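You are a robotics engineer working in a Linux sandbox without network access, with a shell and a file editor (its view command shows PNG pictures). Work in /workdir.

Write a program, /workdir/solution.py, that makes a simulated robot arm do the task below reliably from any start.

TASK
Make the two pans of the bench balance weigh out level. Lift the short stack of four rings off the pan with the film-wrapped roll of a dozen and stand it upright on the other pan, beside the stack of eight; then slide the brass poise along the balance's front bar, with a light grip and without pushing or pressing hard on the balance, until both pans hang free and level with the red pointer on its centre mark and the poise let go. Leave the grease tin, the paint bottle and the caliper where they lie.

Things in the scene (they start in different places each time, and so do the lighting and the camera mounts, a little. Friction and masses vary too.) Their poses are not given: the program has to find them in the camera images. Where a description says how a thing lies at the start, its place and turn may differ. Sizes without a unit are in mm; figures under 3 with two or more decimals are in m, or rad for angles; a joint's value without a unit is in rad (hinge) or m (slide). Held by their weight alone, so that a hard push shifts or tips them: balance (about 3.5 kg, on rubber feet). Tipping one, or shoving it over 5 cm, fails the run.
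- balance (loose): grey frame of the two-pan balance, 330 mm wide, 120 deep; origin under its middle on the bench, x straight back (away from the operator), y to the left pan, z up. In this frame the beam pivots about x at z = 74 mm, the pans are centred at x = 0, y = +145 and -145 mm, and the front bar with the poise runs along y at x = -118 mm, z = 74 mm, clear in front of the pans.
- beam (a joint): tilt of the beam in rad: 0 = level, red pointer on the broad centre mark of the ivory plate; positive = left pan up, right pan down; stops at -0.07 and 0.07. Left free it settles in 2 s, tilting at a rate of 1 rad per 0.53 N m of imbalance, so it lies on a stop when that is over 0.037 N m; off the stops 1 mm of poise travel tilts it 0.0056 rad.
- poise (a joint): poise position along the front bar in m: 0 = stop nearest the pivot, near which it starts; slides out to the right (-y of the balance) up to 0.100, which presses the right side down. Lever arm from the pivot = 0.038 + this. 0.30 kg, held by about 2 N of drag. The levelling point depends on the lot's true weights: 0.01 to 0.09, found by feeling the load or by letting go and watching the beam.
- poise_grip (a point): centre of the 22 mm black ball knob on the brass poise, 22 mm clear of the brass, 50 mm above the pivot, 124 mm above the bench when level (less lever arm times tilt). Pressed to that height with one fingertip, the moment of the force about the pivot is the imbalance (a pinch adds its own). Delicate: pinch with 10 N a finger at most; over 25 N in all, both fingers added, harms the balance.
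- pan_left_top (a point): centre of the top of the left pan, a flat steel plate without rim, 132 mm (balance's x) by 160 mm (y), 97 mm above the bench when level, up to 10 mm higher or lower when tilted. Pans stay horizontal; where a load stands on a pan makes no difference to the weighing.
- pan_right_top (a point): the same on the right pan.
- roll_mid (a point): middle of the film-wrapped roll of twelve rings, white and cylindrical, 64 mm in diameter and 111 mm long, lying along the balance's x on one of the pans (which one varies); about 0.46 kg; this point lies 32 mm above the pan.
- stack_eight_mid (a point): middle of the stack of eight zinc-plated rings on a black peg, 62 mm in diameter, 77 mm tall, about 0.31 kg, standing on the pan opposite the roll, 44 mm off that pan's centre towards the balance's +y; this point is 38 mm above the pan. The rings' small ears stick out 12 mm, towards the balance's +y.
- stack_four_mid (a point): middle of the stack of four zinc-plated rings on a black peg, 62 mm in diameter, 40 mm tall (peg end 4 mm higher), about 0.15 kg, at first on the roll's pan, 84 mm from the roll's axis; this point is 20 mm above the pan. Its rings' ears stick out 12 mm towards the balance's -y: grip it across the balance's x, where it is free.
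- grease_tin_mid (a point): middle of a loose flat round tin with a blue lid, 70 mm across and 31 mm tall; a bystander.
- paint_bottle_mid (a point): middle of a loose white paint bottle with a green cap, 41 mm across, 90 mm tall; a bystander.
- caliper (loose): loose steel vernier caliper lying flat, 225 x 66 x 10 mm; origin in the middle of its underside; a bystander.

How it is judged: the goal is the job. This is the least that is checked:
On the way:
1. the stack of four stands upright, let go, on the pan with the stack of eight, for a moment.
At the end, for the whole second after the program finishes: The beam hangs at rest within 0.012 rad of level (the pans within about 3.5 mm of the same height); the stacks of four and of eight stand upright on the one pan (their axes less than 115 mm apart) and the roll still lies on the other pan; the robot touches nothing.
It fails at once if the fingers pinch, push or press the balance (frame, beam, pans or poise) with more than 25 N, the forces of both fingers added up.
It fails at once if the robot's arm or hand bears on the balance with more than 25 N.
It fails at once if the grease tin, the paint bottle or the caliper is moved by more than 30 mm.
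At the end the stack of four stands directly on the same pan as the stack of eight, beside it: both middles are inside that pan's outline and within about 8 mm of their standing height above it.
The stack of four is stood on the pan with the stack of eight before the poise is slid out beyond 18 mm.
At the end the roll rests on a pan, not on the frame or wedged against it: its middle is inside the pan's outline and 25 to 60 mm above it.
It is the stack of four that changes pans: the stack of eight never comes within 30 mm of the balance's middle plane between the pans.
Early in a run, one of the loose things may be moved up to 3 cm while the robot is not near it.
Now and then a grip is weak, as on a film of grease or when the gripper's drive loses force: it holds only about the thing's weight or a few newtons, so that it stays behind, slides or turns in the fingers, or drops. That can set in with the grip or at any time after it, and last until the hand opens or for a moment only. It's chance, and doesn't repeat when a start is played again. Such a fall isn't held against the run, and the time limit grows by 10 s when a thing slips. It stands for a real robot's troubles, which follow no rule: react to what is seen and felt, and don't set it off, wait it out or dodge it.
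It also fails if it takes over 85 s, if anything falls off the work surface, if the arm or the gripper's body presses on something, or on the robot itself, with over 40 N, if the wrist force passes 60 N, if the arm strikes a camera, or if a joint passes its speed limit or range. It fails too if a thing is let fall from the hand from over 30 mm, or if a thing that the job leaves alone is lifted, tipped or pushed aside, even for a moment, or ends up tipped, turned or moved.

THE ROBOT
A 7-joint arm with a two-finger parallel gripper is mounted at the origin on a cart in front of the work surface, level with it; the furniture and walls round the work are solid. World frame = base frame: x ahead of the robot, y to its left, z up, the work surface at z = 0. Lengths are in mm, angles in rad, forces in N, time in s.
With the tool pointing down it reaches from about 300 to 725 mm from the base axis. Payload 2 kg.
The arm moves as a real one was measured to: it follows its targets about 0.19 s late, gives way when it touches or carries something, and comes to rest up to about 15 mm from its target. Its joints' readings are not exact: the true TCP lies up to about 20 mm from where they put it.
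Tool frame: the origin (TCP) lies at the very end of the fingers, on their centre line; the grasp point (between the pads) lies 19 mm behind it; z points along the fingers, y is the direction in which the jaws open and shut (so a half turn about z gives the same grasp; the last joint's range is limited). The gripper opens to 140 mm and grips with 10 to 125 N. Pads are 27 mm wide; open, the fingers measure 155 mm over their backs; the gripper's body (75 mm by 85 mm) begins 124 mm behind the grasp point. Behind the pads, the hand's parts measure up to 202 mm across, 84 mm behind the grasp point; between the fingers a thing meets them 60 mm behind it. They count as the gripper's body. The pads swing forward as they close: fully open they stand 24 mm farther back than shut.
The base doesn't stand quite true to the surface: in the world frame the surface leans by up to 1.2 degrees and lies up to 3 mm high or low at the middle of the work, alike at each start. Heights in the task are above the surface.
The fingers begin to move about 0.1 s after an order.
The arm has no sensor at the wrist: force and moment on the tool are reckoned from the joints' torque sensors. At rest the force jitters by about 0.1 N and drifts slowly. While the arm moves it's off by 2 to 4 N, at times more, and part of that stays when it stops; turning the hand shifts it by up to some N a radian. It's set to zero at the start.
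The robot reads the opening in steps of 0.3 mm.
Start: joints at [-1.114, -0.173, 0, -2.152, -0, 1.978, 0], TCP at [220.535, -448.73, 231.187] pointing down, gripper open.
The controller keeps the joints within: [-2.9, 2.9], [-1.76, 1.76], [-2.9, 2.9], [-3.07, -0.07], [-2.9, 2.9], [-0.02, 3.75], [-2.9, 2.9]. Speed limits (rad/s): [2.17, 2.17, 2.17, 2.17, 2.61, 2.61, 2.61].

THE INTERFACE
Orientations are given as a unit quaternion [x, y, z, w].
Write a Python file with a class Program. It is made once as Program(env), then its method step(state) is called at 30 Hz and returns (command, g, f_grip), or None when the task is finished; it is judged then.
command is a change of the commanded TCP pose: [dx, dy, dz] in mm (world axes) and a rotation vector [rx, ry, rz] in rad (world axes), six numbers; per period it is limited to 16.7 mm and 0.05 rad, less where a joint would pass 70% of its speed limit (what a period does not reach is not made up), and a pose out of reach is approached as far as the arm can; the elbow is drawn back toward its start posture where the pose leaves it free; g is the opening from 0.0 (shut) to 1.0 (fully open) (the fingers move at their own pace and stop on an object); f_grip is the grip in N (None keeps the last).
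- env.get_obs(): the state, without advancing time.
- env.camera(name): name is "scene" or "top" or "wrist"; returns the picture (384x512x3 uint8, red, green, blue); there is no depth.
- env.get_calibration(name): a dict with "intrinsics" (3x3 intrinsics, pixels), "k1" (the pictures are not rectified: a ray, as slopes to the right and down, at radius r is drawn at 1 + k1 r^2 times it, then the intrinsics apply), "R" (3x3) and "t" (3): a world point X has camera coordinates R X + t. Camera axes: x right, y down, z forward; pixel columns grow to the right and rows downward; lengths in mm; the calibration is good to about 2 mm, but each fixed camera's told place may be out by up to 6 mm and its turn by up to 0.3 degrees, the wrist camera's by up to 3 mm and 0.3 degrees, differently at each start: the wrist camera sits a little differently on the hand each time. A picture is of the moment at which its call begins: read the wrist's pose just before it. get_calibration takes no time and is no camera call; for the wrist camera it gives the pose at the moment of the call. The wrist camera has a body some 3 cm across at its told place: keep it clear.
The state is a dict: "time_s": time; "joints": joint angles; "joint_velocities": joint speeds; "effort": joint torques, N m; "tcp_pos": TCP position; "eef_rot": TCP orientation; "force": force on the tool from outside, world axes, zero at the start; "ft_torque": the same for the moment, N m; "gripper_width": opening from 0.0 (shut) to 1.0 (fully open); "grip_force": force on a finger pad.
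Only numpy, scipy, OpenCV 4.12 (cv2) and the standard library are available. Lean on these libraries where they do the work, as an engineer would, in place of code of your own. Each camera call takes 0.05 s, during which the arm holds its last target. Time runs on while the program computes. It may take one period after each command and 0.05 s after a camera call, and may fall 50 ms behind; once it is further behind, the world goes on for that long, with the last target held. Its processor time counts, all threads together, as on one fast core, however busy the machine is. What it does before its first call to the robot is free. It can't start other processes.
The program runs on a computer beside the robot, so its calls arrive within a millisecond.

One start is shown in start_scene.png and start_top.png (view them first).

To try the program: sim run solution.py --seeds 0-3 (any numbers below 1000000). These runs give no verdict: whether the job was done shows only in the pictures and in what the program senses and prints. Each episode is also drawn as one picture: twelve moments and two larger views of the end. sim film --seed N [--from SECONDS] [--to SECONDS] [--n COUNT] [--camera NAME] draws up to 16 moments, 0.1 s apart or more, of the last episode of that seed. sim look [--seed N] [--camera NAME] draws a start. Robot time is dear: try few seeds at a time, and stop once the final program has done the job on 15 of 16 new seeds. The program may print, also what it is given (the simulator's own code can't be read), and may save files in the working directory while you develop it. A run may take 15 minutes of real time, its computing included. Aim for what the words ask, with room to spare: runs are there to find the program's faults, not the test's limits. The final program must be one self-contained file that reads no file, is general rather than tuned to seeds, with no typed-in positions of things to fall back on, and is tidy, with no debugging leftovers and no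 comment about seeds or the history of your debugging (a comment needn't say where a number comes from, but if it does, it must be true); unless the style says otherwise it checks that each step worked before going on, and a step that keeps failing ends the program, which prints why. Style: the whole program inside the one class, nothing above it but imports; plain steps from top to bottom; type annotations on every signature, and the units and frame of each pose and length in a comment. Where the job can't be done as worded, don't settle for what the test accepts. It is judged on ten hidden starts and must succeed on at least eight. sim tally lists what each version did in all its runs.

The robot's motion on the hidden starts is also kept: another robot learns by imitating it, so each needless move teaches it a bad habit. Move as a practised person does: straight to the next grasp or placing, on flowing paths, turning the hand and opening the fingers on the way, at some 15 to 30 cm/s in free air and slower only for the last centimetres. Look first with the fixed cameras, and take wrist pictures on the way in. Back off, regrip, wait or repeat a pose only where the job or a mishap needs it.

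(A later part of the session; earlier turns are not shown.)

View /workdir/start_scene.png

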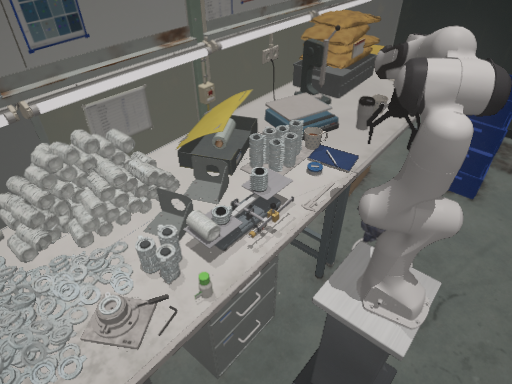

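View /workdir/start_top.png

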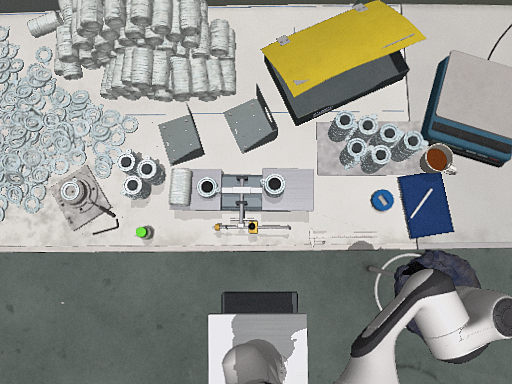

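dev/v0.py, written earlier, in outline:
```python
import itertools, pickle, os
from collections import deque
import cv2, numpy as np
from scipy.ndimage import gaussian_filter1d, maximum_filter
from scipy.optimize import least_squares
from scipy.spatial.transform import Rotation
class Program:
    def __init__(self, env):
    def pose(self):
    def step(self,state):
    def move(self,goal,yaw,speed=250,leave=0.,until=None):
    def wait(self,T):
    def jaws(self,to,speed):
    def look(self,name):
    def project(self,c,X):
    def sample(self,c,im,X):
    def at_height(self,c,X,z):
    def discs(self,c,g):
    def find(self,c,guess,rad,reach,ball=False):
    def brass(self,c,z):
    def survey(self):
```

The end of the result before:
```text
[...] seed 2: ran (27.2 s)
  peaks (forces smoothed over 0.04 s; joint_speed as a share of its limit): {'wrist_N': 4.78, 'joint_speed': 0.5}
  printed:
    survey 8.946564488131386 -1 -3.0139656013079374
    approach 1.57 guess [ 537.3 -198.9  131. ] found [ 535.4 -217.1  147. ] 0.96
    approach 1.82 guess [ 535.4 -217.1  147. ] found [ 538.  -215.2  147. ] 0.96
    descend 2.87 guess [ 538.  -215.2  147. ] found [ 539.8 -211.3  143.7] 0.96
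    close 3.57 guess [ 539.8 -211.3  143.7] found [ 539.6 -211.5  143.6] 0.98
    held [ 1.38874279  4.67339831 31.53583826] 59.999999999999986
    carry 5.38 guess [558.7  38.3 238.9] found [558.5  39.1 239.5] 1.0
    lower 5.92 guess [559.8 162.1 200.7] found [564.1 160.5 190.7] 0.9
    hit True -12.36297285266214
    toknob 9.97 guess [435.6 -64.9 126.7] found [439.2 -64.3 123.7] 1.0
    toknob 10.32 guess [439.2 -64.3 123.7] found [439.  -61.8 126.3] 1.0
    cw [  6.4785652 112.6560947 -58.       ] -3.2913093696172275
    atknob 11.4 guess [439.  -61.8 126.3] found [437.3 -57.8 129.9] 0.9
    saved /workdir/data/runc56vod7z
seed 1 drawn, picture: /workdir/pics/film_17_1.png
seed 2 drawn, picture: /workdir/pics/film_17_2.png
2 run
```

```bash
cd /workdir; mv data/run_u9wcp92 data/r1; mv data/runc56vod7z data/r2; cat > dev/lg.py <<'E'
import pickle,sys,numpy as np
from scipy.spatial.transform import Rotation as R
np.set_printoptions(precision=1,suppress=True,linewidth=190,floatmode='fixed')
log=pickle.load(open(sys.argv[1]+'/log.pkl','rb'));a,b,k=map(float,sys.argv[2:5])
for i,(s,ref,trim,op,tag) in enumerate(log):
    if a<=s['time_s']<=b and i%k==0:
        z=R.from_quat(s['eef_rot']).apply([0,0,1])
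        print(f"{s['time_s']:.2f} {tag:9}",ref[:3],'err',s['tcp_pos']-ref[:3],'trim',trim[:3],'tilt',z[:2]*57.3,'F',s['force'],f"op {op:.1f} {s['gripper_width']*140:.1f} g {s['grip_force']:.1f}")
E
python3 dev/lg.py data/r1 1.5 19 3
```

```text
1.50 approach  [ 543.0 -243.8  207.3] err [-60.2 -25.0   3.9] trim [ 1.6 -0.7 -0.0] tilt [-0.1  0.4] F [-0.6 -0.3  0.5] op 98.0 98.1 g 0.0
1.60 approach  [ 565.9 -229.3  205.7] err [-59.1 -25.5   3.9] trim [ 1.8 -0.9 -0.0] tilt [0.1 0.3] F [ 0.1  0.2 -0.4] op 98.0 98.1 g 0.0
1.70 approach  [ 585.7 -216.8  204.3] err [-54.3 -24.2   3.5] trim [ 1.9 -1.0 -0.0] tilt [0.4 0.2] F [-0.3 -0.2 -0.1] op 98.0 98.1 g 0.0
1.80 approach  [ 602.0 -206.5  203.1] err [-46.1 -21.2   2.6] trim [ 2.1 -1.1 -0.0] tilt [0.8 0.0] F [-1.2  0.5 -0.5] op 98.0 98.1 g 0.0
1.95 approach  [ 622.3 -202.4  192.0] err [-35.6  -6.7  10.2] trim [ 2.3 -1.3  0.0] tilt [1.0 0.1] F [1.0 0.9 0.7] op 98.0 98.1 g 0.0
2.05 approach  [ 629.7 -206.0  182.3] err [-28.4   4.9  17.1] trim [ 2.4 -1.5  0.1] tilt [1.0 0.2] F [-0.4  1.0  0.8] op 98.0 98.1 g 0.0
2.20 descend   [ 632.1 -207.2  167.5] err [-11.7   9.2  22.4] trim [ 2.7 -1.9  0.2] tilt [1.0 0.3] F [-0.0  0.4 -0.7] op 98.0 98.1 g 0.0
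2.30 descend   [ 633.3 -207.6  157.6] err [-7.6  7.1 22.4] trim [ 3.0 -2.3  0.1] tilt [0.6 0.5] F [0.1 1.2 0.5] op 98.0 98.1 g 0.0
2.40 descend   [ 634.6 -208.0  147.7] err [-8.9  4.5 20.5] trim [ 3.4 -2.5  0.4] tilt [-0.2  0.8] F [ 0.2  1.2 -0.3] op 98.0 98.1 g 0.0
2.50 descend   [ 635.8 -208.4  137.8] err [-10.2   2.5  19.2] trim [ 3.9 -2.7  0.5] tilt [-0.6  1.0] F [-1.1  0.9 -0.6] op 98.0 98.1 g 0.0
2.60 descend   [ 637.1 -208.8  127.9] err [-10.0   1.6  19.3] trim [ 4.6 -2.7  0.7] tilt [-0.8  1.1] F [-0.8  1.0 -0.6] op 98.0 98.1 g 0.0
2.70 descend   [ 637.9 -209.0  121.6] err [-8.5  1.3 16.9] trim [ 5.1 -2.8  0.9] tilt [-0.8  1.1] F [-0.9  0.9 -0.0] op 98.0 98.1 g 0.0
2.80 descend   [ 638.1 -209.1  119.6] err [-6.5  1.1 10.5] trim [ 5.7 -2.9  0.9] tilt [-0.8  1.0] F [-0.8  1.4 -0.7] op 98.0 98.1 g 0.0
2.90 descend   [ 638.1 -209.1  119.2] err [-5.1  0.9  3.7] trim [ 6.6 -3.0  0.7] tilt [-0.9  0.9] F [-1.1  1.0 -0.6] op 98.0 98.1 g 0.0
3.00 descend   [ 638.1 -209.1  119.2] err [-4.5  0.4 -0.6] trim [ 7.6 -3.1  1.0] tilt [-1.0  0.8] F [-1.3  0.6 -0.4] op 98.0 98.1 g 0.0
3.20 close     [ 638.1 -209.1  119.2] err [-3.5 -1.1 -1.1] trim [ 7.9 -3.1  1.2] tilt [-1.0  0.5] F [-1.1  1.1  0.2] op 50.0 98.1 g 0.0
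3.30 close     [ 638.1 -209.1  119.2] err [-2.4 -1.6 -0.0] trim [ 7.9 -3.1  1.2] tilt [-0.9  0.3] F [-1.1  0.9 -0.2] op 50.0 92.1 g 0.0
3.40 close     [ 638.1 -209.1  119.2] err [-1.5 -2.3  0.6] trim [ 7.9 -3.1  1.2] tilt [-0.8  0.2] F [-0.6  1.3  0.3] op 50.0 67.2 g 0.0
3.50 close     [ 638.1 -209.1  119.2] err [-0.8 -3.1  1.3] trim [ 7.9 -3.1  1.2] tilt [-0.8  0.0] F [-1.2  1.9  0.3] op 50.0 59.4 g 31.5
3.60 close     [ 638.1 -209.1  119.2] err [-0.8 -3.4  1.3] trim [ 7.9 -3.1  1.2] tilt [-0.8 -0.1] F [-1.0  2.0  0.9] op 50.0 59.4 g 31.5
3.70 close     [ 638.1 -209.1  119.2] err [-0.7 -3.5  1.3] trim [ 7.9 -3.1  1.2] tilt [-0.8 -0.2] F [-1.3  1.9  1.1] op 50.0 59.4 g 31.6
3.85 carry     [ 638.4 -208.9  129.0] err [-0.7 -3.9 -8.4] trim [ 8.2 -1.6  0.7] tilt [-0.8 -0.3] F [-1.4  2.3  0.9] op 50.0 59.4 g 31.6
3.95 carry     [ 638.8 -208.6  145.5] err [ -0.8  -4.3 -24.7] trim [ 8.2 -1.1  0.5] tilt [-0.8 -0.3] F [-1.6  1.9 -0.9] op 50.0 59.4 g 31.6
4.05 carry     [ 639.2 -208.1  165.5] err [  1.3  -5.2 -42.1] trim [ 8.1 -0.9  0.4] tilt [-0.5 -0.4] F [-1.7  1.6 -3.6] op 50.0 59.4 g 31.3
4.15 carry     [ 639.7 -207.7  184.7] err [  4.5  -5.9 -52.9] trim [ 7.9 -0.7  0.7] tilt [-0.3 -0.5] F [-0.7  1.3 -4.3] op 50.0 59.4 g 31.3
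4.25 carry     [ 639.8 -206.5  199.9] err [  7.0  -7.1 -52.6] trim [ 7.7 -0.5  1.1] tilt [-0.2 -0.5] F [-0.5  0.4 -3.8] op 50.0 59.4 g 31.3
4.35 carry     [ 638.3 -198.6  210.8] err [ 10.1 -14.9 -43.3] trim [ 7.4 -0.3  1.6] tilt [-0.1 -0.6] F [-1.6  1.1 -3.0] op 50.0 59.4 g 31.3
4.45 carry     [ 634.8 -183.1  217.1] err [ 14.0 -28.7 -29.7] trim [ 6.9 -0.1  2.1] tilt [ 0.1 -0.7] F [-0.5 -1.4 -2.3] op 50.0 59.4 g 31.3
4.55 carry     [ 629.6 -160.6  218.5] err [ 18.6 -45.1 -16.2] trim [6.3 0.2 2.6] tilt [ 0.3 -0.6] F [-0.0 -1.1 -1.9] op 50.0 59.4 g 31.3
4.65 carry     [ 624.0 -136.3  218.6] err [ 23.8 -56.9  -6.8] trim [5.9 0.4 2.8] tilt [ 0.4 -0.5] F [-0.6 -2.4 -0.5] op 50.0 59.4 g 31.3
4.75 carry     [ 618.3 -111.9  218.7] err [ 27.9 -61.3  -3.1] trim [5.6 0.6 2.8] tilt [ 0.3 -0.4] F [ 0.5 -0.9 -0.6] op 50.0 59.4 g 31.3
4.85 carry     [612.6 -87.6 218.8] err [ 28.0 -60.0  -3.1] trim [5.3 0.7 2.9] tilt [-0.3 -0.3] F [ 1.1 -1.3 -0.2] op 50.0 59.4 g 31.3
4.95 carry     [606.9 -63.2 218.9] err [ 26.0 -56.7  -3.8] trim [5.1 0.8 3.0] tilt [-1.0 -0.2] F [ 0.6 -1.1 -2.2] op 50.0 59.4 g 31.3
5.05 carry     [601.2 -38.8 219.0] err [ 23.9 -54.2  -3.8] trim [4.8 0.8 3.0] tilt [-1.4 -0.2] F [ 0.1  0.4 -1.3] op 50.0 59.4 g 31.3
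5.15 carry     [595.6 -14.5 219.1] err [ 22.4 -53.3  -3.3] trim [4.6 0.8 3.1] tilt [-1.6 -0.3] F [ 0.7  0.8 -0.5] op 50.0 59.4 g 31.3
5.25 carry     [589.9   9.8 219.1] err [ 21.1 -53.3  -2.8] trim [4.5 0.8 3.1] tilt [-1.6 -0.3] F [ 0.2  1.1 -1.2] op 50.0 59.4 g 31.3
5.35 carry     [585.0  31.1 219.2] err [ 19.2 -50.6  -2.4] trim [4.3 0.8 3.2] tilt [-1.6 -0.4] F [ 0.1 -0.6 -1.1] op 50.0 59.4 g 31.3
5.45 carry     [580.9  48.3 219.3] err [ 16.5 -44.3  -2.3] trim [4.2 0.8 3.2] tilt [-1.6 -0.5] F [-0.5 -1.0 -0.9] op 50.0 59.4 g 31.3
5.55 carry     [577.9  61.5 219.3] err [ 13.4 -35.6  -2.3] trim [4.0 0.9 3.3] tilt [-1.6 -0.6] F [ 0.4  0.6 -1.8] op 50.0 59.4 g 31.3
5.75 lower     [576.0  70.6 205.1] err [  5.8 -14.2  11.9] trim [3.7 1.0 3.5] tilt [-1.6 -0.8] F [-0.5  1.3 -0.9] op 50.0 59.4 g 31.3
5.85 lower     [576.1  71.0 191.2] err [ 4.0 -9.2 24.7] trim [3.5 1.2 3.7] tilt [-1.4 -0.8] F [-0.5 -0.6  0.4] op 50.0 59.4 g 31.3
5.95 lower     [576.2  71.4 177.2] err [ 3.1 -6.3 31.1] trim [3.3 1.4 3.9] tilt [-1.2 -0.8] F [-1.0  0.8  0.1] op 50.0 59.4 g 31.3
6.05 lower     [576.3  71.6 165.3] err [ 0.8 -5.0 30.8] trim [3.2 1.6 3.7] tilt [-1.2 -0.8] F [-0.3  0.2 -0.2] op 50.0 59.4 g 31.3
6.20 lower     [577.7  71.9 155.4] err [-3.5 -4.1 20.1] trim [3.4 1.9 3.5] tilt [-1.3 -0.6] F [-1.6  0.8 -1.6] op 50.0 59.4 g 31.3
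6.30 lower     [578.9  72.0 149.5] err [-6.0 -3.9 15.1] trim [3.6 2.2 3.4] tilt [-1.4 -0.6] F [-2.0  1.1 -2.0] op 50.0 59.4 g 31.3
6.40 lower     [580.1  72.1 143.6] err [-6.5 -3.7 13.3] trim [4.0 2.5 3.5] tilt [-1.4 -0.5] F [-2.1  0.6 -1.2] op 50.0 59.4 g 31.3
6.50 lower     [581.3  72.2 137.7] err [-6.4 -3.3 13.1] trim [4.5 2.9 3.5] tilt [-1.4 -0.4] F [-0.5  0.3 -1.4] op 50.0 59.4 g 31.3
6.60 touch     [581.8  72.3 133.8] err [-5.5 -2.7 11.8] trim [5.0 3.3 3.4] tilt [-1.3 -0.4] F [ 0.2  0.8 -1.3] op 50.0 59.4 g 31.3
6.70 touch     [581.9  72.3 130.3] err [-4.0 -2.0 10.2] trim [5.5 3.6 3.4] tilt [-1.3 -0.3] F [-0.3  0.7 -0.7] op 50.0 59.4 g 31.3
6.80 touch     [581.9  72.3 126.8] err [-2.8 -1.3  9.3] trim [6.0 3.9 3.4] tilt [-1.3 -0.3] F [ 0.4  1.3 -0.8] op 50.0 59.4 g 31.3
6.90 touch     [581.9  72.3 123.3] err [-1.9 -1.0  9.4] trim [6.3 4.0 3.4] tilt [-1.3 -0.3] F [ 0.3  1.0 -0.8] op 50.0 59.4 g 31.3
7.00 touch     [582.0  72.3 119.8] err [-1.2 -0.7  9.8] trim [6.5 4.2 3.4] tilt [-1.3 -0.3] F [1.0 1.0 0.0] op 50.0 59.4 g 31.3
7.10 touch     [582.0  72.3 116.3] err [-0.7 -0.5 10.3] trim [6.6 4.3 3.4] tilt [-1.2 -0.3] F [ 0.5  0.4 -0.1] op 50.0 59.4 g 31.3
7.20 touch     [582.1  72.3 112.8] err [-0.4 -0.4 10.6] trim [6.7 4.3 3.4] tilt [-1.2 -0.3] F [ 0.1  0.1 -0.0] op 50.0 59.4 g 31.3
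7.30 touch     [582.1  72.3 109.3] err [-0.2 -0.4 10.8] trim [6.7 4.4 3.4] tilt [-1.2 -0.3] F [-0.3  0.1 -0.0] op 50.0 59.4 g 31.3
7.40 touch     [582.1  72.3 105.8] err [-0.1 -0.4 11.0] trim [6.7 4.5 3.4] tilt [-1.2 -0.3] F [-0.2 -0.2  0.5] op 50.0 59.4 g 31.4
7.50 touch     [582.1  72.3 116.0] err [ 0.8 -0.6 -0.0] trim [6.5 4.6 3.4] tilt [-1.1 -0.4] F [-2.0  0.1  5.5] op 50.0 59.4 g 31.9
7.60 touch     [582.1  72.3 116.0] err [ 1.4 -0.3  0.4] trim [6.2 4.7 3.4] tilt [-1.0 -0.4] F [-1.3  0.2  2.5] op 50.0 59.4 g 31.6
7.70 release   [582.1  72.3 116.0] err [ 1.5 -0.4  0.4] trim [5.9 4.8 3.4] tilt [-1.0 -0.4] F [-1.1  0.1  2.5] op 90.0 59.4 g 31.6
7.80 release   [582.1  72.3 116.0] err [ 1.5 -0.4  0.4] trim [5.6 4.8 3.4] tilt [-1.0 -0.5] F [-1.1  0.2  2.9] op 90.0 59.4 g 31.6
7.90 release   [582.1  72.3 116.0] err [ 1.5 -0.4  0.3] trim [5.2 4.9 3.4] tilt [-1.0 -0.5] F [-0.8  0.1  0.9] op 90.0 81.9 g 0.0
8.00 release   [582.1  72.3 116.0] err [ 1.5 -0.5  0.3] trim [4.9 5.0 3.4] tilt [-1.0 -0.6] F [-0.6 -0.0  0.6] op 90.0 90.0 g 0.0
8.10 release   [582.1  72.3 116.0] err [ 1.5 -0.6  0.2] trim [4.5 5.2 3.4] tilt [-1.0 -0.6] F [-0.5  0.0  1.2] op 90.0 90.0 g 0.0
8.20 toknob    [582.1  72.3 119.0] err [ 1.4 -0.7 -2.8] trim [4.2 5.4 3.4] tilt [-1.0 -0.7] F [-0.3  0.2  1.5] op 90.0 90.0 g 0.0
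8.30 toknob    [582.1  72.3 131.0] err [  1.4  -0.7 -14.9] trim [3.9 5.5 3.3] tilt [-1.0 -0.7] F [-0.6  0.1  1.2] op 90.0 90.0 g 0.0
8.40 toknob    [582.1  72.3 150.4] err [  1.8  -0.4 -33.3] trim [3.8 5.5 3.4] tilt [-0.9 -0.7] F [-0.7  0.3 -0.1] op 90.0 90.0 g 0.0
8.50 toknob    [582.1  72.3 170.3] err [  4.5   0.0 -47.1] trim [3.6 5.5 3.5] tilt [-0.4 -0.6] F [-0.6  0.2 -1.1] op 90.0 90.0 g 0.0
8.60 toknob    [582.1  72.3 187.2] err [  6.4   0.2 -49.7] trim [3.4 5.5 3.8] tilt [-0.1 -0.6] F [-0.6  0.8 -1.3] op 90.0 90.0 g 0.0
8.70 toknob    [580.9  69.9 199.8] err [  8.6   2.4 -41.7] trim [3.2 5.5 4.1] tilt [ 0.1 -0.7] F [-0.5 -0.1 -0.6] op 46.0 90.0 g 0.0
8.80 toknob    [577.7  64.1 207.5] err [ 11.9   8.0 -28.1] trim [2.8 5.5 4.3] tilt [ 0.4 -0.7] F [-0.1  1.2  0.2] op 46.0 75.9 g 0.0
8.90 toknob    [572.7  54.8 210.2] err [ 15.5  15.7 -13.8] trim [2.3 5.6 4.5] tilt [ 0.6 -0.8] F [-0.6  0.9  1.3] op 46.0 51.0 g 0.0
9.00 toknob    [566.6  43.3 209.6] err [18.8 22.9 -2.6] trim [2.0 5.5 4.4] tilt [ 0.7 -0.9] F [-0.4  1.7 -0.1] op 46.0 45.9 g 0.0
9.10 toknob    [560.4  31.8 209.0] err [22.2 26.9  3.1] trim [1.7 5.5 4.4] tilt [ 0.7 -1.0] F [0.8 0.8 0.5] op 46.0 45.9 g 0.0
9.20 toknob    [554.3  20.4 208.3] err [24.4 28.0  3.9] trim [1.5 5.4 4.3] tilt [ 0.5 -1.1] F [1.5 1.6 1.4] op 46.0 45.9 g 0.0
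9.30 toknob    [548.2   8.9 207.7] err [24.0 27.2  2.4] trim [1.2 5.4 4.3] tilt [ 0.0 -1.1] F [ 1.0  3.1 -0.2] op 46.0 45.9 g 0.0
9.40 toknob    [542.0  -2.5 207.0] err [22.7 25.8  1.2] trim [1.0 5.4 4.3] tilt [-0.4 -1.2] F [ 0.8  2.2 -0.8] op 46.0 45.9 g 0.0
9.50 toknob    [535.9 -14.0 206.4] err [21.1 24.8  1.0] trim [0.9 5.4 4.3] tilt [-0.8 -1.2] F [2.3 1.3 0.2] op 46.0 45.9 g 0.0
9.60 toknob    [529.7 -25.5 205.8] err [19.5 24.4  1.5] trim [0.7 5.4 4.3] tilt [-1.0 -1.1] F [2.1 3.1 0.3] op 46.0 45.9 g 0.0
9.70 toknob    [523.6 -36.9 205.1] err [17.9 24.5  2.3] trim [0.6 5.4 4.3] tilt [-1.2 -1.1] F [2.5 3.4 0.6] op 46.0 45.9 g 0.0
9.80 toknob    [517.4 -48.4 204.5] err [16.4 24.9  3.0] trim [0.5 5.4 4.3] tilt [-1.4 -1.1] F [0.3 2.6 0.6] op 46.0 45.9 g 0.0
9.90 toknob    [511.4 -59.6 203.9] err [15.4 25.1  3.4] trim [0.5 5.4 4.2] tilt [-1.5 -1.0] F [ 0.7  3.9 -0.7] op 46.0 45.9 g 0.0
10.00 toknob    [506.3 -69.1 203.3] err [14.0 23.6  3.4] trim [0.5 5.4 4.2] tilt [-1.5 -0.9] F [ 1.8  3.4 -0.9] op 46.0 45.9 g 0.0
10.10 toknob    [502.2 -76.8 202.9] err [11.8 20.6  3.1] trim [0.4 5.4 4.1] tilt [-1.5 -0.7] F [2.3 3.5 0.0] op 46.0 45.9 g 0.0
10.25 toknob    [499.1 -84.1 190.6] err [ 6.8 14.5 14.6] trim [0.4 5.3 4.0] tilt [-1.5 -0.5] F [ 1.9  3.4 -0.8] op 46.0 45.9 g 0.0
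10.35 toknob    [498.6 -86.7 176.8] err [ 4.1 11.4 27.1] trim [0.3 5.2 3.9] tilt [-1.3 -0.4] F [2.1 3.9 1.4] op 46.0 45.9 g 0.0
10.45 toknob    [498.3 -88.2 166.2] err [ 2.5  8.6 30.9] trim [0.2 5.0 3.8] tilt [-1.1 -0.4] F [2.7 4.4 2.1] op 46.0 45.9 g 0.0
10.60 toknob    [498.1 -88.4 154.2] err [-1.8  5.5 26.2] trim [0.3 4.6 3.2] tilt [-1.0 -0.3] F [ 2.3  4.9 -0.6] op 46.0 45.9 g 0.0
10.70 toknob    [498.0 -88.6 146.2] err [-3.4  5.0 24.3] trim [0.6 4.3 2.9] tilt [-1.0 -0.4] F [ 1.8  4.4 -0.1] op 46.0 45.9 g 0.0
10.80 toknob    [497.8 -88.8 138.2] err [-3.9  4.8 22.7] trim [0.9 4.0 2.5] tilt [-1.0 -0.4] F [2.3 3.9 0.7] op 46.0 45.9 g 0.0
10.90 toknob    [497.7 -88.9 130.2] err [-4.0  4.5 21.8] trim [1.3 3.5 2.0] tilt [-0.9 -0.4] F [2.8 4.6 0.7] op 46.0 45.9 g 0.0
11.00 toknob    [497.6 -89.0 123.4] err [-3.7  3.8 20.3] trim [1.7 3.2 1.7] tilt [-0.9 -0.5] F [2.4 4.8 0.2] op 46.0 45.9 g 0.0
11.10 toknob    [497.6 -89.1 121.0] err [-3.5  2.8 14.5] trim [2.2 2.9 1.2] tilt [-0.9 -0.5] F [ 2.0  5.2 -0.3] op 46.0 45.9 g 0.0
11.20 toknob    [497.6 -89.1 120.5] err [-3.5  1.7  7.8] trim [2.7 2.6 0.6] tilt [-1.0 -0.6] F [ 1.8  4.3 -0.0] op 46.0 45.9 g 0.0
11.30 toknob    [497.6 -89.1 120.5] err [-3.5  0.8  3.1] trim [3.5 2.4 0.1] tilt [-1.1 -0.6] F [ 1.7  3.6 -0.7] op 46.0 45.9 g 0.0
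11.40 toknob    [497.6 -89.1 120.5] err [-3.0  0.0  1.1] trim [ 4.2  2.5 -0.1] tilt [-1.1 -0.6] F [2.0 3.9 0.1] op 46.0 45.9 g 0.0
11.50 pinch24   [497.6 -89.1 120.5] err [-2.6 -0.4  0.6] trim [ 4.6  2.5 -0.2] tilt [-1.0 -0.6] F [2.0 3.8 0.2] op 42.7 45.9 g 0.0
11.70 pinch24   [497.6 -89.1 120.5] err [-2.2 -0.2  0.7] trim [ 4.6  2.5 -0.2] tilt [-1.0 -0.6] F [1.9 3.7 0.1] op 28.0 45.9 g 0.0
11.80 pinch24   [497.6 -89.1 120.5] err [-2.1  0.2  0.7] trim [ 4.6  2.5 -0.2] tilt [-1.0 -0.6] F [-0.8  5.8  0.8] op 25.5 30.3 g 0.7
11.90 pinch24   [497.6 -89.1 120.5] err [-1.9  1.8  0.7] trim [ 4.6  2.5 -0.2] tilt [-1.0 -0.5] F [0.5 4.2 0.4] op 23.0 26.4 g 0.6
12.00 pinch24   [497.6 -89.1 120.5] err [-1.7  3.0  0.6] trim [ 4.6  2.5 -0.2] tilt [-1.0 -0.4] F [0.3 4.2 0.6] op 20.5 24.0 g 0.8
12.10 pinch24   [497.6 -89.1 120.5] err [-1.7  3.8  0.6] trim [ 4.6  2.5 -0.2] tilt [-1.0 -0.4] F [-0.1  3.6  1.2] op 18.0 21.6 g 2.0
12.20 pinch24   [497.6 -89.1 120.5] err [-1.7  3.7  0.5] trim [ 4.6  2.5 -0.2] tilt [-1.0 -0.4] F [0.4 4.3 0.7] op 18.0 20.7 g 9.7
12.30 pinch24   [497.6 -89.1 120.5] err [-1.7  3.7  0.6] trim [ 4.6  2.5 -0.2] tilt [-1.0 -0.4] F [-0.2  4.3  1.8] op 18.0 20.7 g 9.8
12.40 pinch24   [497.6 -89.1 120.5] err [-1.7  3.7  0.5] trim [ 4.6  2.5 -0.2] tilt [-1.0 -0.4] F [-0.1  4.2  1.6] op 18.0 20.7 g 9.8
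12.60 slide24   [499.0 -95.9 119.8] err [-3.1 10.5  1.3] trim [ 5.0  0.7 -0.4] tilt [-1.0 -0.4] F [-0.1  4.2  1.7] op 18.0 20.7 g 9.8
12.70 slide24   [ 500.1 -101.8  119.1] err [-4.3 16.2  2.0] trim [ 5.1  0.1 -0.5] tilt [-1.0 -0.4] F [0.4 5.5 1.3] op 18.0 20.7 g 9.8
12.80 slide24   [ 501.3 -107.6  118.5] err [-5.3 19.6  2.7] trim [ 5.2 -0.3 -0.6] tilt [-0.8 -0.3] F [1.6 6.5 1.0] op 18.0 20.7 g 9.8
12.90 slide24   [ 502.5 -113.2  117.8] err [-5.4 20.0  3.6] trim [ 5.4 -1.2 -0.8] tilt [-0.7 -0.2] F [2.5 7.2 1.0] op 18.0 20.7 g 9.8
13.00 slide24   [ 503.0 -115.5  117.6] err [-4.6 15.9  4.0] trim [ 5.6 -2.2 -1.3] tilt [-0.6 -0.2] F [2.2 6.1 2.0] op 18.0 20.7 g 9.8
13.10 slide24   [ 503.1 -116.0  117.5] err [-3.5 10.1  3.9] trim [ 5.8 -3.3 -1.8] tilt [-0.5 -0.1] F [1.6 6.6 2.6] op 18.0 20.7 g 9.8
13.20 slide24   [ 503.1 -116.0  117.5] err [-2.6  5.4  3.5] trim [ 6.0 -4.4 -2.6] tilt [-0.5 -0.1] F [0.6 6.1 3.5] op 18.0 20.7 g 9.9
13.30 slide24   [ 503.1 -116.0  117.5] err [-2.1  2.8  3.0] trim [ 6.1 -5.0 -3.3] tilt [-0.5 -0.1] F [1.2 6.7 2.6] op 18.0 20.7 g 9.8
13.40 slide24   [ 503.1 -116.0  117.5] err [-1.9  1.7  2.4] trim [ 6.2 -5.4 -3.8] tilt [-0.6 -0.1] F [1.5 6.5 3.9] op 18.0 20.7 g 9.9
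13.50 slide24   [ 503.1 -116.0  117.5] err [-1.8  1.2  1.8] trim [ 6.3 -5.7 -4.2] tilt [-0.6 -0.1] F [1.6 6.9 4.2] op 18.0 20.7 g 9.9
13.60 slide24   [ 503.1 -116.0  117.5] err [-1.7  0.9  1.4] trim [ 6.3 -6.0 -4.5] tilt [-0.6 -0.1] F [1.7 6.9 3.9] op 18.0 20.7 g 9.9
13.70 watch24   [ 503.1 -116.0  117.5] err [-1.6  0.5  1.0] trim [ 6.4 -6.1 -4.7] tilt [-0.6 -0.1] F [1.7 6.9 4.0] op 40.0 20.7 g 9.9
14.05 watch24   [ 503.1 -116.0  117.5] err [-1.4 -1.8 -0.4] trim [ 6.3 -5.5 -4.8] tilt [-0.6 -0.1] F [1.9 5.2 0.9] op 40.0 39.3 g 0.0
14.30 watch24   [ 503.1 -116.0  117.5] err [-2.2 -4.7 -4.7] trim [ 5.8 -3.1 -2.1] tilt [-0.9 -0.1] F [1.8 5.0 0.5] op 40.0 39.9 g 0.0
14.55 watch24   [ 503.1 -116.0  117.5] err [-1.7 -3.9 -4.5] trim [ 5.4 -1.1  0.4] tilt [-0.8 -0.1] F [1.5 5.0 0.2] op 40.0 39.9 g 0.0
14.80 watch24   [ 503.1 -116.0  117.5] err [-0.2 -2.3 -3.6] trim [5.1 0.1 2.3] tilt [-0.7 -0.1] F [1.4 4.8 0.1] op 40.0 39.9 g 0.0
15.05 watch24   [ 503.1 -116.0  117.5] err [ 1.2 -1.4 -2.7] trim [4.9 0.9 3.8] tilt [-0.6 -0.1] F [ 1.0  4.9 -0.1] op 40.0 39.9 g 0.0
15.30 watch24   [ 503.1 -116.0  117.5] err [ 2.2 -0.8 -2.0] trim [4.8 1.6 4.9] tilt [-0.5 -0.2] F [ 0.8  4.5 -0.4] op 40.0 39.9 g 0.0
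15.55 watch24   [ 503.1 -116.0  117.5] err [ 3.0 -0.2 -1.5] trim [4.7 2.0 5.8] tilt [-0.4 -0.2] F [ 1.0  4.3 -0.4] op 40.0 39.9 g 0.0
15.80 watch24   [ 503.1 -116.0  117.5] err [ 3.5  0.3 -0.8] trim [4.7 2.3 6.3] tilt [-0.4 -0.2] F [ 0.7  4.3 -0.8] op 40.0 39.9 g 0.0
16.05 watch24   [ 503.1 -116.0  117.5] err [ 3.8  0.6 -0.2] trim [4.6 2.4 6.4] tilt [-0.3 -0.2] F [ 0.2  4.2 -0.6] op 40.0 39.9 g 0.0
16.30 pinch48   [ 503.1 -116.0  117.5] err [ 3.9  0.7 -0.0] trim [4.6 2.4 6.4] tilt [-0.3 -0.2] F [ 0.2  4.1 -0.6] op 31.7 39.9 g 0.0
16.40 pinch48   [ 503.1 -116.0  117.5] err [ 3.9  0.7 -0.0] trim [4.6 2.4 6.4] tilt [-0.3 -0.2] F [ 0.2  4.0 -0.6] op 27.2 39.9 g 0.0
16.50 pinch48   [ 503.1 -116.0  117.5] err [4.0 1.1 0.0] trim [4.6 2.4 6.4] tilt [-0.3 -0.2] F [-0.6  4.6 -0.7] op 24.7 28.2 g 0.3
16.60 pinch48   [ 503.1 -116.0  117.5] err [4.2 1.9 0.0] trim [4.6 2.4 6.4] tilt [-0.3 -0.2] F [-1.6  5.3 -0.9] op 22.2 25.5 g 0.7
16.70 pinch48   [ 503.1 -116.0  117.5] err [ 4.1  2.8 -0.0] trim [4.6 2.4 6.4] tilt [-0.3 -0.2] F [-1.9  5.4 -1.0] op 19.7 23.1 g 0.7
16.80 pinch48   [ 503.1 -116.0  117.5] err [ 4.1  3.1 -0.1] trim [4.6 2.4 6.4] tilt [-0.3 -0.2] F [-2.0  5.3 -0.3] op 18.0 20.7 g 7.6
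16.90 pinch48   [ 503.1 -116.0  117.5] err [ 4.1  3.0 -0.1] trim [4.6 2.4 6.4] tilt [-0.3 -0.2] F [-1.6  5.7 -0.5] op 18.0 20.7 g 9.9
17.00 pinch48   [ 503.1 -116.0  117.5] err [ 4.1  3.0 -0.1] trim [4.6 2.4 6.4] tilt [-0.3 -0.2] F [-1.5  5.6 -0.7] op 18.0 20.7 g 9.8
17.10 slide48   [ 503.3 -117.0  117.5] err [ 3.8  4.0 -0.1] trim [4.7 2.1 6.4] tilt [-0.3 -0.2] F [-1.6  5.6 -0.7] op 18.0 20.7 g 9.8
17.30 slide48   [ 505.3 -126.8  117.5] err [ 1.8 13.8 -0.1] trim [4.9 1.2 6.4] tilt [-0.3 -0.2] F [-1.6  5.9 -0.8] op 18.0 20.7 g 9.8
17.40 slide48   [ 506.5 -132.7  117.5] err [ 0.5 18.3  0.1] trim [4.9 0.9 6.4] tilt [-0.3 -0.2] F [ 2.2  7.2 -2.7] op 18.0 20.7 g 9.8
17.50 slide48   [ 507.5 -137.7  117.5] err [ 0.3 19.6  1.3] trim [5.1 0.2 6.3] tilt [-0.2 -0.2] F [ 2.3  7.6 -2.7] op 18.0 20.7 g 9.8
17.60 slide48   [ 507.8 -139.3  117.5] err [ 0.9 16.1  2.2] trim [ 5.3 -0.9  6.0] tilt [-0.0 -0.3] F [ 3.9  8.2 -3.5] op 18.0 20.7 g 9.9
17.70 slide48   [ 507.9 -139.6  117.5] err [ 2.0 10.7  2.4] trim [ 5.6 -2.2  5.5] tilt [ 0.1 -0.3] F [ 2.4  8.0 -2.9] op 18.0 20.7 g 10.0
17.80 slide48   [ 507.9 -139.6  117.5] err [2.9 6.3 2.4] trim [ 5.8 -3.3  5.0] tilt [ 0.1 -0.3] F [ 2.1  8.4 -1.3] op 18.0 20.7 g 10.0
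17.90 slide48   [ 507.9 -139.6  117.5] err [3.4 3.8 2.3] trim [ 5.9 -3.9  4.5] tilt [ 0.1 -0.3] F [ 2.4  8.4 -1.1] op 18.0 20.7 g 10.0
18.00 slide48   [ 507.9 -139.6  117.5] err [3.6 2.7 2.0] trim [ 6.0 -4.3  4.1] tilt [ 0.1 -0.3] F [ 2.0  8.5 -0.9] op 18.0 20.7 g 10.0
18.10 slide48   [ 507.9 -139.6  117.5] err [3.7 2.3 1.8] trim [ 6.1 -4.6  3.7] tilt [ 0.1 -0.3] F [ 2.0  8.6 -0.8] op 18.0 20.7 g 10.0
18.20 slide48   [ 507.9 -139.6  117.5] err [3.7 2.1 1.6] trim [ 6.1 -4.9  3.3] tilt [ 0.1 -0.3] F [ 2.1  8.3 -0.6] op 18.0 20.7 g 10.1
18.45 watch48   [ 507.9 -139.6  117.5] err [3.8 1.4 1.4] trim [ 6.2 -5.3  2.6] tilt [ 0.1 -0.3] F [ 1.8  8.2 -0.2] op 40.0 20.7 g 10.1
18.70 watch48   [ 507.9 -139.6  117.5] err [ 2.9 -2.4  1.4] trim [ 6.0 -4.1  1.9] tilt [ 0.1 -0.3] F [1.3 5.4 0.6] op 40.0 39.9 g 0.0
18.95 watch48   [ 507.9 -139.6  117.5] err [ 2.3 -4.5  1.4] trim [ 5.4 -1.3  1.0] tilt [ 0.1 -0.3] F [1.6 4.6 0.1] op 40.0 39.9 g 0.0
```

```bash
cd /workdir; cat > dev/io_.py <<'E'
import pickle,glob
def load(d): return [pickle.load(open(f,'rb')) for f in sorted(glob.glob(f'data/{d}/[0-9]*.pkl'))]
E
python3 -c "
import sys;sys.path.insert(0,'dev')
from io_ import *;import cv2,numpy as np
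rows=[]
for d in ('r1','r2'):
    P=load(d)
    last=lambda n,t:[p for p in P if p[0]==n and p[4]==t][-1][3][...,::-1]
    rows.append(np.hstack([last('wrist',t)[100:330] for t in ('watch24','watch48','watch72')]))
    rows.append(np.hstack([cv2.resize(last('scene',t)[165:255,180:282],(384,339),interpolation=cv2.INTER_NEAREST) for t in ('descend','watch24','watch48','watch72')]))
cv2.imwrite('m.png',np.vstack(rows))
"
```

View /workdir/m.png

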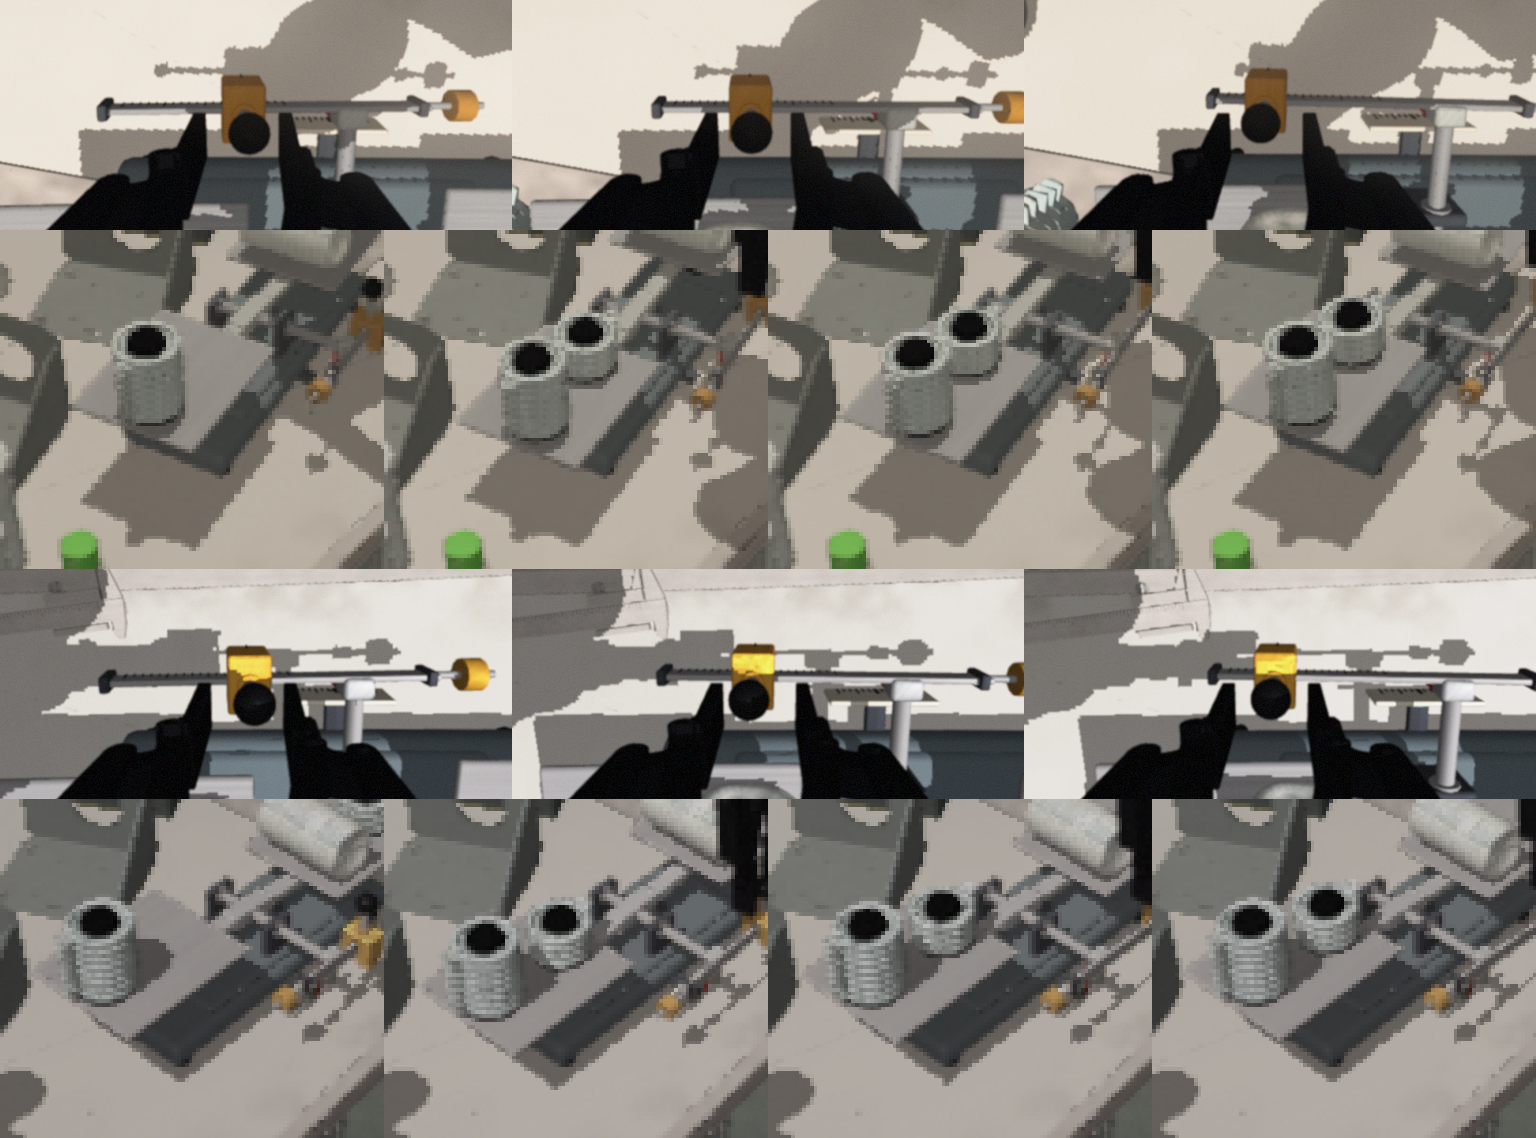

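```bash
cd /workdir; cat > dev/tilt.py <<'E'
import sys;sys.path.insert(0,'dev')
from io_ import *
import numpy as np,cv2
from v0 import Program,UP
from scipy.optimize import minimize_scalar
from scipy.ndimage import map_coordinates,gaussian_filter
np.set_printoptions(precision=4,suppress=True,linewidth=180)
p=Program.__new__(Program);p.tag='';p.state={'time_s':0}
def view(q): return dict(q[2],image=q[3],eye=-q[2]['R'].T@q[2]['t'])
def samp(c,X,sig=0.7,f=lambda v:v):
    im=gaussian_filter(f(c['image'].astype(np.float32).mean(2)),sig)
    return lambda d:map_coordinates(im,p.project(c,X+d)[:,::-1].T,order=3,prefilter=False)
for d in sys.argv[1:]:
    P=load(d); p.look=lambda n:view(P[0])
    side,yaw,four,eight,knob=p.survey(); left=np.array([-np.sin(yaw),np.cos(yaw),0])
    S=[q for q in P if q[0]=='scene']
    ref=view(S[1] if side<0 else S[2])
    e=p.at_height(ref,p.find(ref,eight,18,30),188)
    g=np.stack(np.meshgrid(*[np.arange(-30,31,2.)]*2,[0]),-1).reshape(-1,3)
    th0=-0.07*side
    def mv(t): return -side*145*(UP*(np.sin(t)-np.sin(th0))+left*(np.cos(t)-np.cos(th0)))
    def tilt(c,R,f=lambda v:v,e=e,ref=ref):
        X=e+g[np.linalg.norm(g,axis=1)<=R]
        a=samp(ref,X,f=f)(0);b=samp(c,X,f=f)
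        r=minimize_scalar(lambda t:-np.corrcoef(a,b(mv(t)))[0,1],bounds=(-.09,.09),method='bounded',options={'xatol':1e-5});return r.x,-r.fun
    for q in S:
        c=view(q);print(f"{q[1]['time_s']:.2f} {q[4]:9}",np.r_[tilt(c,25),tilt(c,30),tilt(c,27,lambda v:np.log(v+20))],'%.2f %.2f'%(-q[1]['tcp_pos']@left,q[1]['tcp_pos'][2]))
E
python3 dev/tilt.py r1 r2
```

```text
survey 10.67082108112829 -1 12.593693304892696
 0 guess [546.9 176.2 188. ] found [474.8 245.3 265.9] 0.42
MISS 
0.05           [0.0702 1.     0.0701 1.     0.0704 0.9999] 485.17 230.51
3.12 descend   [0.07 1.   0.07 1.   0.07 1.  ] 342.72 117.38
5.63 carry     [0.069  0.9569 0.0723 0.9497 0.0704 0.9845] 87.51 216.99
11.55 atknob    [-0.0657  0.9963 -0.0658  0.9942 -0.0658  0.9966] 195.29 121.19
12.52 pinch24   [-0.0618  0.9946 -0.0624  0.9931 -0.061   0.9946] 191.47 121.10
13.75 slide24   [0.0025 0.9965 0.0015 0.9943 0.0027 0.997 ] 222.42 118.42
13.80 watch24   [0.0052 0.9969 0.0044 0.995  0.0057 0.9969] 222.70 118.31
13.97 watch24   [0.0071 0.9976 0.0064 0.996  0.0076 0.9977] 223.31 118.19
14.13 watch24   [-0.021   0.9973 -0.0215  0.996  -0.0206  0.9979] 225.86 115.32
14.30 watch24   [-0.0654  0.9965 -0.0653  0.9947 -0.0656  0.9967] 227.08 112.83
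14.47 watch24   [-0.065   0.9966 -0.0651  0.9946 -0.0651  0.9968] 226.76 112.83
14.63 watch24   [-0.0649  0.9966 -0.065   0.9946 -0.0648  0.9968] 225.90 113.27
14.80 watch24   [-0.065   0.9967 -0.0651  0.9946 -0.065   0.9968] 225.16 113.92
14.97 watch24   [-0.0651  0.9966 -0.0651  0.9946 -0.0652  0.9967] 224.72 114.54
15.13 watch24   [-0.065   0.9967 -0.065   0.9947 -0.0649  0.9968] 224.43 115.05
15.30 watch24   [-0.065   0.9967 -0.0651  0.9947 -0.0651  0.997 ] 224.16 115.48
15.47 watch24   [-0.0651  0.9967 -0.0651  0.9947 -0.0652  0.9969] 223.90 115.86
15.63 watch24   [-0.065   0.9967 -0.065   0.9947 -0.0649  0.997 ] 223.64 116.24
15.80 watch24   [-0.065   0.9967 -0.065   0.9947 -0.065   0.9969] 223.43 116.75
15.97 watch24   [-0.065   0.9967 -0.0651  0.9946 -0.0651  0.9969] 223.24 117.21
16.13 watch24   [-0.0651  0.9966 -0.0652  0.9946 -0.0652  0.9967] 223.12 117.46
17.15 pinch48   [-0.0476  0.997  -0.0481  0.9963 -0.0479  0.9979] 220.86 117.44
18.32 slide48   [-0.0455  0.9976 -0.0455  0.9968 -0.0457  0.9987] 245.95 118.99
18.37 watch48   [-0.0451  0.9974 -0.045   0.9965 -0.0454  0.9983] 246.13 118.96
18.53 watch48   [-0.0449  0.9976 -0.045   0.9965 -0.0454  0.9982] 246.60 118.89
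18.70 watch48   [-0.0417  0.9976 -0.0425  0.996  -0.0426  0.9979] 249.87 118.91
18.87 watch48   [-0.0355  0.9974 -0.0359  0.9965 -0.0353  0.9977] 251.83 118.92
19.03 watch48   [-0.0299  0.9976 -0.0303  0.996  -0.0296  0.998 ] 251.83 118.91
19.20 watch48   [-0.0232  0.9977 -0.0235  0.9964 -0.0226  0.9978] 251.42 118.85
19.37 watch48   [-0.0212  0.9973 -0.0219  0.9958 -0.0211  0.9977] 250.23 118.67
19.53 watch48   [-0.0194  0.9977 -0.0198  0.9962 -0.0191  0.9979] 249.10 118.46
19.70 watch48   [-0.0193  0.9983 -0.0196  0.9972 -0.019   0.9983] 248.38 118.28
19.87 watch48   [-0.0194  0.9982 -0.0196  0.9971 -0.019   0.9982] 247.92 118.11
20.03 watch48   [-0.0194  0.9982 -0.0197  0.9972 -0.0189  0.9983] 247.57 117.95
20.20 watch48   [-0.0193  0.9982 -0.0195  0.9972 -0.0189  0.9983] 247.30 117.82
20.37 watch48   [-0.0192  0.9982 -0.0195  0.9971 -0.0187  0.9982] 247.10 117.71
20.53 watch48   [-0.0193  0.9981 -0.0196  0.9971 -0.0189  0.9982] 246.97 117.66
20.70 watch48   [-0.0194  0.9982 -0.0196  0.9971 -0.019   0.9983] 246.89 117.60
21.75 pinch72   [-0.0207  0.9971 -0.0211  0.9958 -0.0206  0.9981] 247.02 117.53
22.92 slide72   [ 0.0004  0.9966 -0.0006  0.9952  0.001   0.9971] 269.92 116.18
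22.97 watch72   [ 0.0009  0.9962 -0.0001  0.995   0.0014  0.9972] 270.12 116.25
23.13 watch72   [-0.0007  0.9977 -0.0019  0.996  -0.0003  0.9975] 270.49 116.39
23.30 watch72   [0.014  0.9986 0.0136 0.998  0.0141 0.9983] 273.55 117.35
23.47 watch72   [0.038  0.9981 0.0378 0.997  0.0383 0.9987] 275.44 117.93
23.63 watch72   [0.0595 0.9962 0.0589 0.9944 0.06   0.9963] 275.44 117.93
23.80 watch72   [0.0688 0.9995 0.0688 0.9984 0.069  0.9995] 275.41 117.92
23.97 watch72   [0.0688 0.9995 0.0687 0.9983 0.0688 0.9996] 274.95 117.92
24.13 watch72   [0.0688 0.9995 0.0688 0.9983 0.0689 0.9996] 273.91 117.92
24.30 watch72   [0.0689 0.9994 0.0688 0.9983 0.0691 0.9994] 273.02 117.93
24.47 watch72   [0.0688 0.9995 0.0687 0.9983 0.0689 0.9996] 272.43 117.92
24.63 watch72   [0.0688 0.9995 0.0687 0.9983 0.0689 0.9996] 272.02 117.92
24.80 watch72   [0.0689 0.9995 0.0688 0.9983 0.069  0.9995] 271.71 117.91
24.97 watch72   [0.0688 0.9994 0.0687 0.9983 0.0688 0.9995] 271.46 117.91
25.13 watch72   [0.0689 0.9995 0.0688 0.9983 0.0691 0.9996] 271.28 117.93
25.30 watch72   [0.0688 0.9995 0.0687 0.9983 0.0689 0.9995] 271.15 117.92
25.47 watch72   [0.0689 0.9995 0.0688 0.9983 0.0691 0.9996] 271.06 117.92
survey 8.946564488131386 -1 -3.0139656013079374
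 0 guess [557.2 174.4 188. ] found [496.9 224.5 231.8] 0.54
0.05           [0.07   1.     0.07   1.     0.07   0.9999] 435.75 230.51
2.92 descend   [0.07 1.   0.07 1.   0.07 1.  ] 186.14 112.07
5.43 carry     [0.0694 0.9997 0.0695 0.9995 0.0695 0.9998] -72.09 207.43
11.45 atknob    [-0.0647  0.9974 -0.0649  0.9961 -0.0641  0.9983] 39.61 114.00
12.42 pinch24   [-0.0497  0.9961 -0.0504  0.9949 -0.0498  0.9974] 37.31 114.27
13.65 slide24   [0.0145 0.9971 0.0145 0.9972 0.0152 0.998 ] 66.67 111.11
13.70 watch24   [0.0153 0.9983 0.0152 0.9976 0.0162 0.9985] 66.77 110.95
13.87 watch24   [0.0224 0.9972 0.0225 0.9965 0.0233 0.9981] 67.01 110.62
14.03 watch24   [0.0035 0.9977 0.0035 0.9969 0.0039 0.9983] 69.15 108.12
14.20 watch24   [-0.0266  0.9985 -0.0266  0.9968 -0.0263  0.9989] 70.02 106.20
14.37 watch24   [-0.051   0.9958 -0.0515  0.9953 -0.0511  0.9974] 68.80 106.15
14.53 watch24   [-0.0632  0.9975 -0.0635  0.9964 -0.0626  0.998 ] 67.43 106.18
14.70 watch24   [-0.064   0.9977 -0.0643  0.9965 -0.0637  0.9982] 66.78 106.22
14.87 watch24   [-0.064   0.9977 -0.0642  0.9965 -0.0635  0.9983] 66.70 106.63
15.03 watch24   [-0.064   0.9977 -0.0643  0.9964 -0.0638  0.9983] 66.80 107.39
15.20 watch24   [-0.064   0.9977 -0.0643  0.9965 -0.0638  0.9983] 66.84 108.10
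15.37 watch24   [-0.064   0.9977 -0.0642  0.9965 -0.0637  0.9982] 66.76 108.61
15.53 watch24   [-0.064   0.9977 -0.0643  0.9965 -0.0637  0.9982] 66.65 109.06
15.70 watch24   [-0.064   0.9977 -0.0642  0.9965 -0.0637  0.9982] 66.55 109.53
15.87 watch24   [-0.064   0.9977 -0.0642  0.9965 -0.0636  0.9982] 66.48 109.91
16.03 watch24   [-0.0639  0.9978 -0.0642  0.9965 -0.0635  0.9984] 66.41 110.14
17.05 pinch48   [-0.0477  0.9956 -0.0484  0.9953 -0.0475  0.9972] 63.59 110.33
18.25 slide48   [-0.049   0.9961 -0.0499  0.9949 -0.049   0.9973] 89.25 112.04
18.30 watch48   [-0.048   0.9958 -0.0487  0.9954 -0.0477  0.9974] 89.56 111.97
18.47 watch48   [-0.0465  0.9973 -0.0471  0.9965 -0.0461  0.9984] 90.20 111.88
18.63 watch48   [-0.0327  0.9984 -0.0326  0.9974 -0.0324  0.9987] 93.23 111.83
18.80 watch48   [-0.0057  0.9982 -0.0058  0.997  -0.0053  0.9988] 94.82 111.82
18.97 watch48   [0.0147 0.9966 0.0147 0.9967 0.0159 0.998 ] 94.81 111.73
19.13 watch48   [0.034  0.9969 0.0337 0.9965 0.0343 0.9979] 94.49 111.43
19.30 watch48   [0.041  0.9976 0.041  0.998  0.0411 0.9989] 93.32 111.07
19.47 watch48   [0.0466 0.9959 0.0463 0.9967 0.0475 0.9969] 92.14 110.82
19.63 watch48   [0.0483 0.9972 0.0481 0.9974 0.0494 0.9978] 91.36 110.69
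19.80 watch48   [0.0483 0.9972 0.0481 0.9974 0.0495 0.9977] 90.88 110.60
19.97 watch48   [0.0462 0.9969 0.0461 0.9973 0.047  0.9974] 90.53 110.52
20.13 watch48   [0.0464 0.9966 0.0463 0.9973 0.0473 0.9973] 90.27 110.44
20.30 watch48   [0.0464 0.9952 0.046  0.9962 0.0472 0.9967] 90.11 110.38
20.47 watch48   [0.0466 0.9959 0.0463 0.9967 0.0474 0.997 ] 89.98 110.33
20.63 watch48   [0.0466 0.996  0.0463 0.9968 0.0474 0.9972] 89.89 110.30
21.65 pinch72   [0.048  0.9961 0.0478 0.9964 0.0492 0.9975] 91.56 110.32
22.82 slide72   [0.0518 0.9973 0.0517 0.9969 0.053  0.9982] 112.36 109.32
22.87 watch72   [0.0514 0.9966 0.0514 0.9965 0.0526 0.9978] 112.70 109.37
23.03 watch72   [0.0513 0.9975 0.0513 0.9972 0.0526 0.998 ] 113.33 109.45
23.20 watch72   [0.0625 0.9975 0.0624 0.9972 0.0628 0.9987] 116.15 109.42
23.37 watch72   [0.0696 0.9996 0.0696 0.9994 0.0695 0.9998] 117.92 109.41
23.53 watch72   [0.0696 0.9996 0.0697 0.9994 0.0696 0.9998] 117.93 109.40
23.70 watch72   [0.0696 0.9995 0.0696 0.9994 0.0694 0.9997] 117.93 109.42
23.87 watch72   [0.0696 0.9995 0.0697 0.9994 0.0695 0.9997] 117.93 109.42
24.03 watch72   [0.0696 0.9995 0.0696 0.9994 0.0694 0.9997] 117.51 109.43
24.20 watch72   [0.0697 0.9995 0.0697 0.9994 0.0696 0.9997] 116.53 109.42
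24.37 watch72   [0.0696 0.9996 0.0697 0.9994 0.0696 0.9998] 115.66 109.44
24.53 watch72   [0.0696 0.9995 0.0696 0.9994 0.0695 0.9998] 115.08 109.44
24.70 watch72   [0.0696 0.9995 0.0697 0.9994 0.0695 0.9997] 114.72 109.45
24.87 watch72   [0.0697 0.9995 0.0697 0.9994 0.0697 0.9997] 114.45 109.45
25.03 watch72   [0.0697 0.9996 0.0698 0.9994 0.0698 0.9998] 114.25 109.44
25.20 watch72   [0.0696 0.9995 0.0696 0.9994 0.0694 0.9997] 114.11 109.45
```

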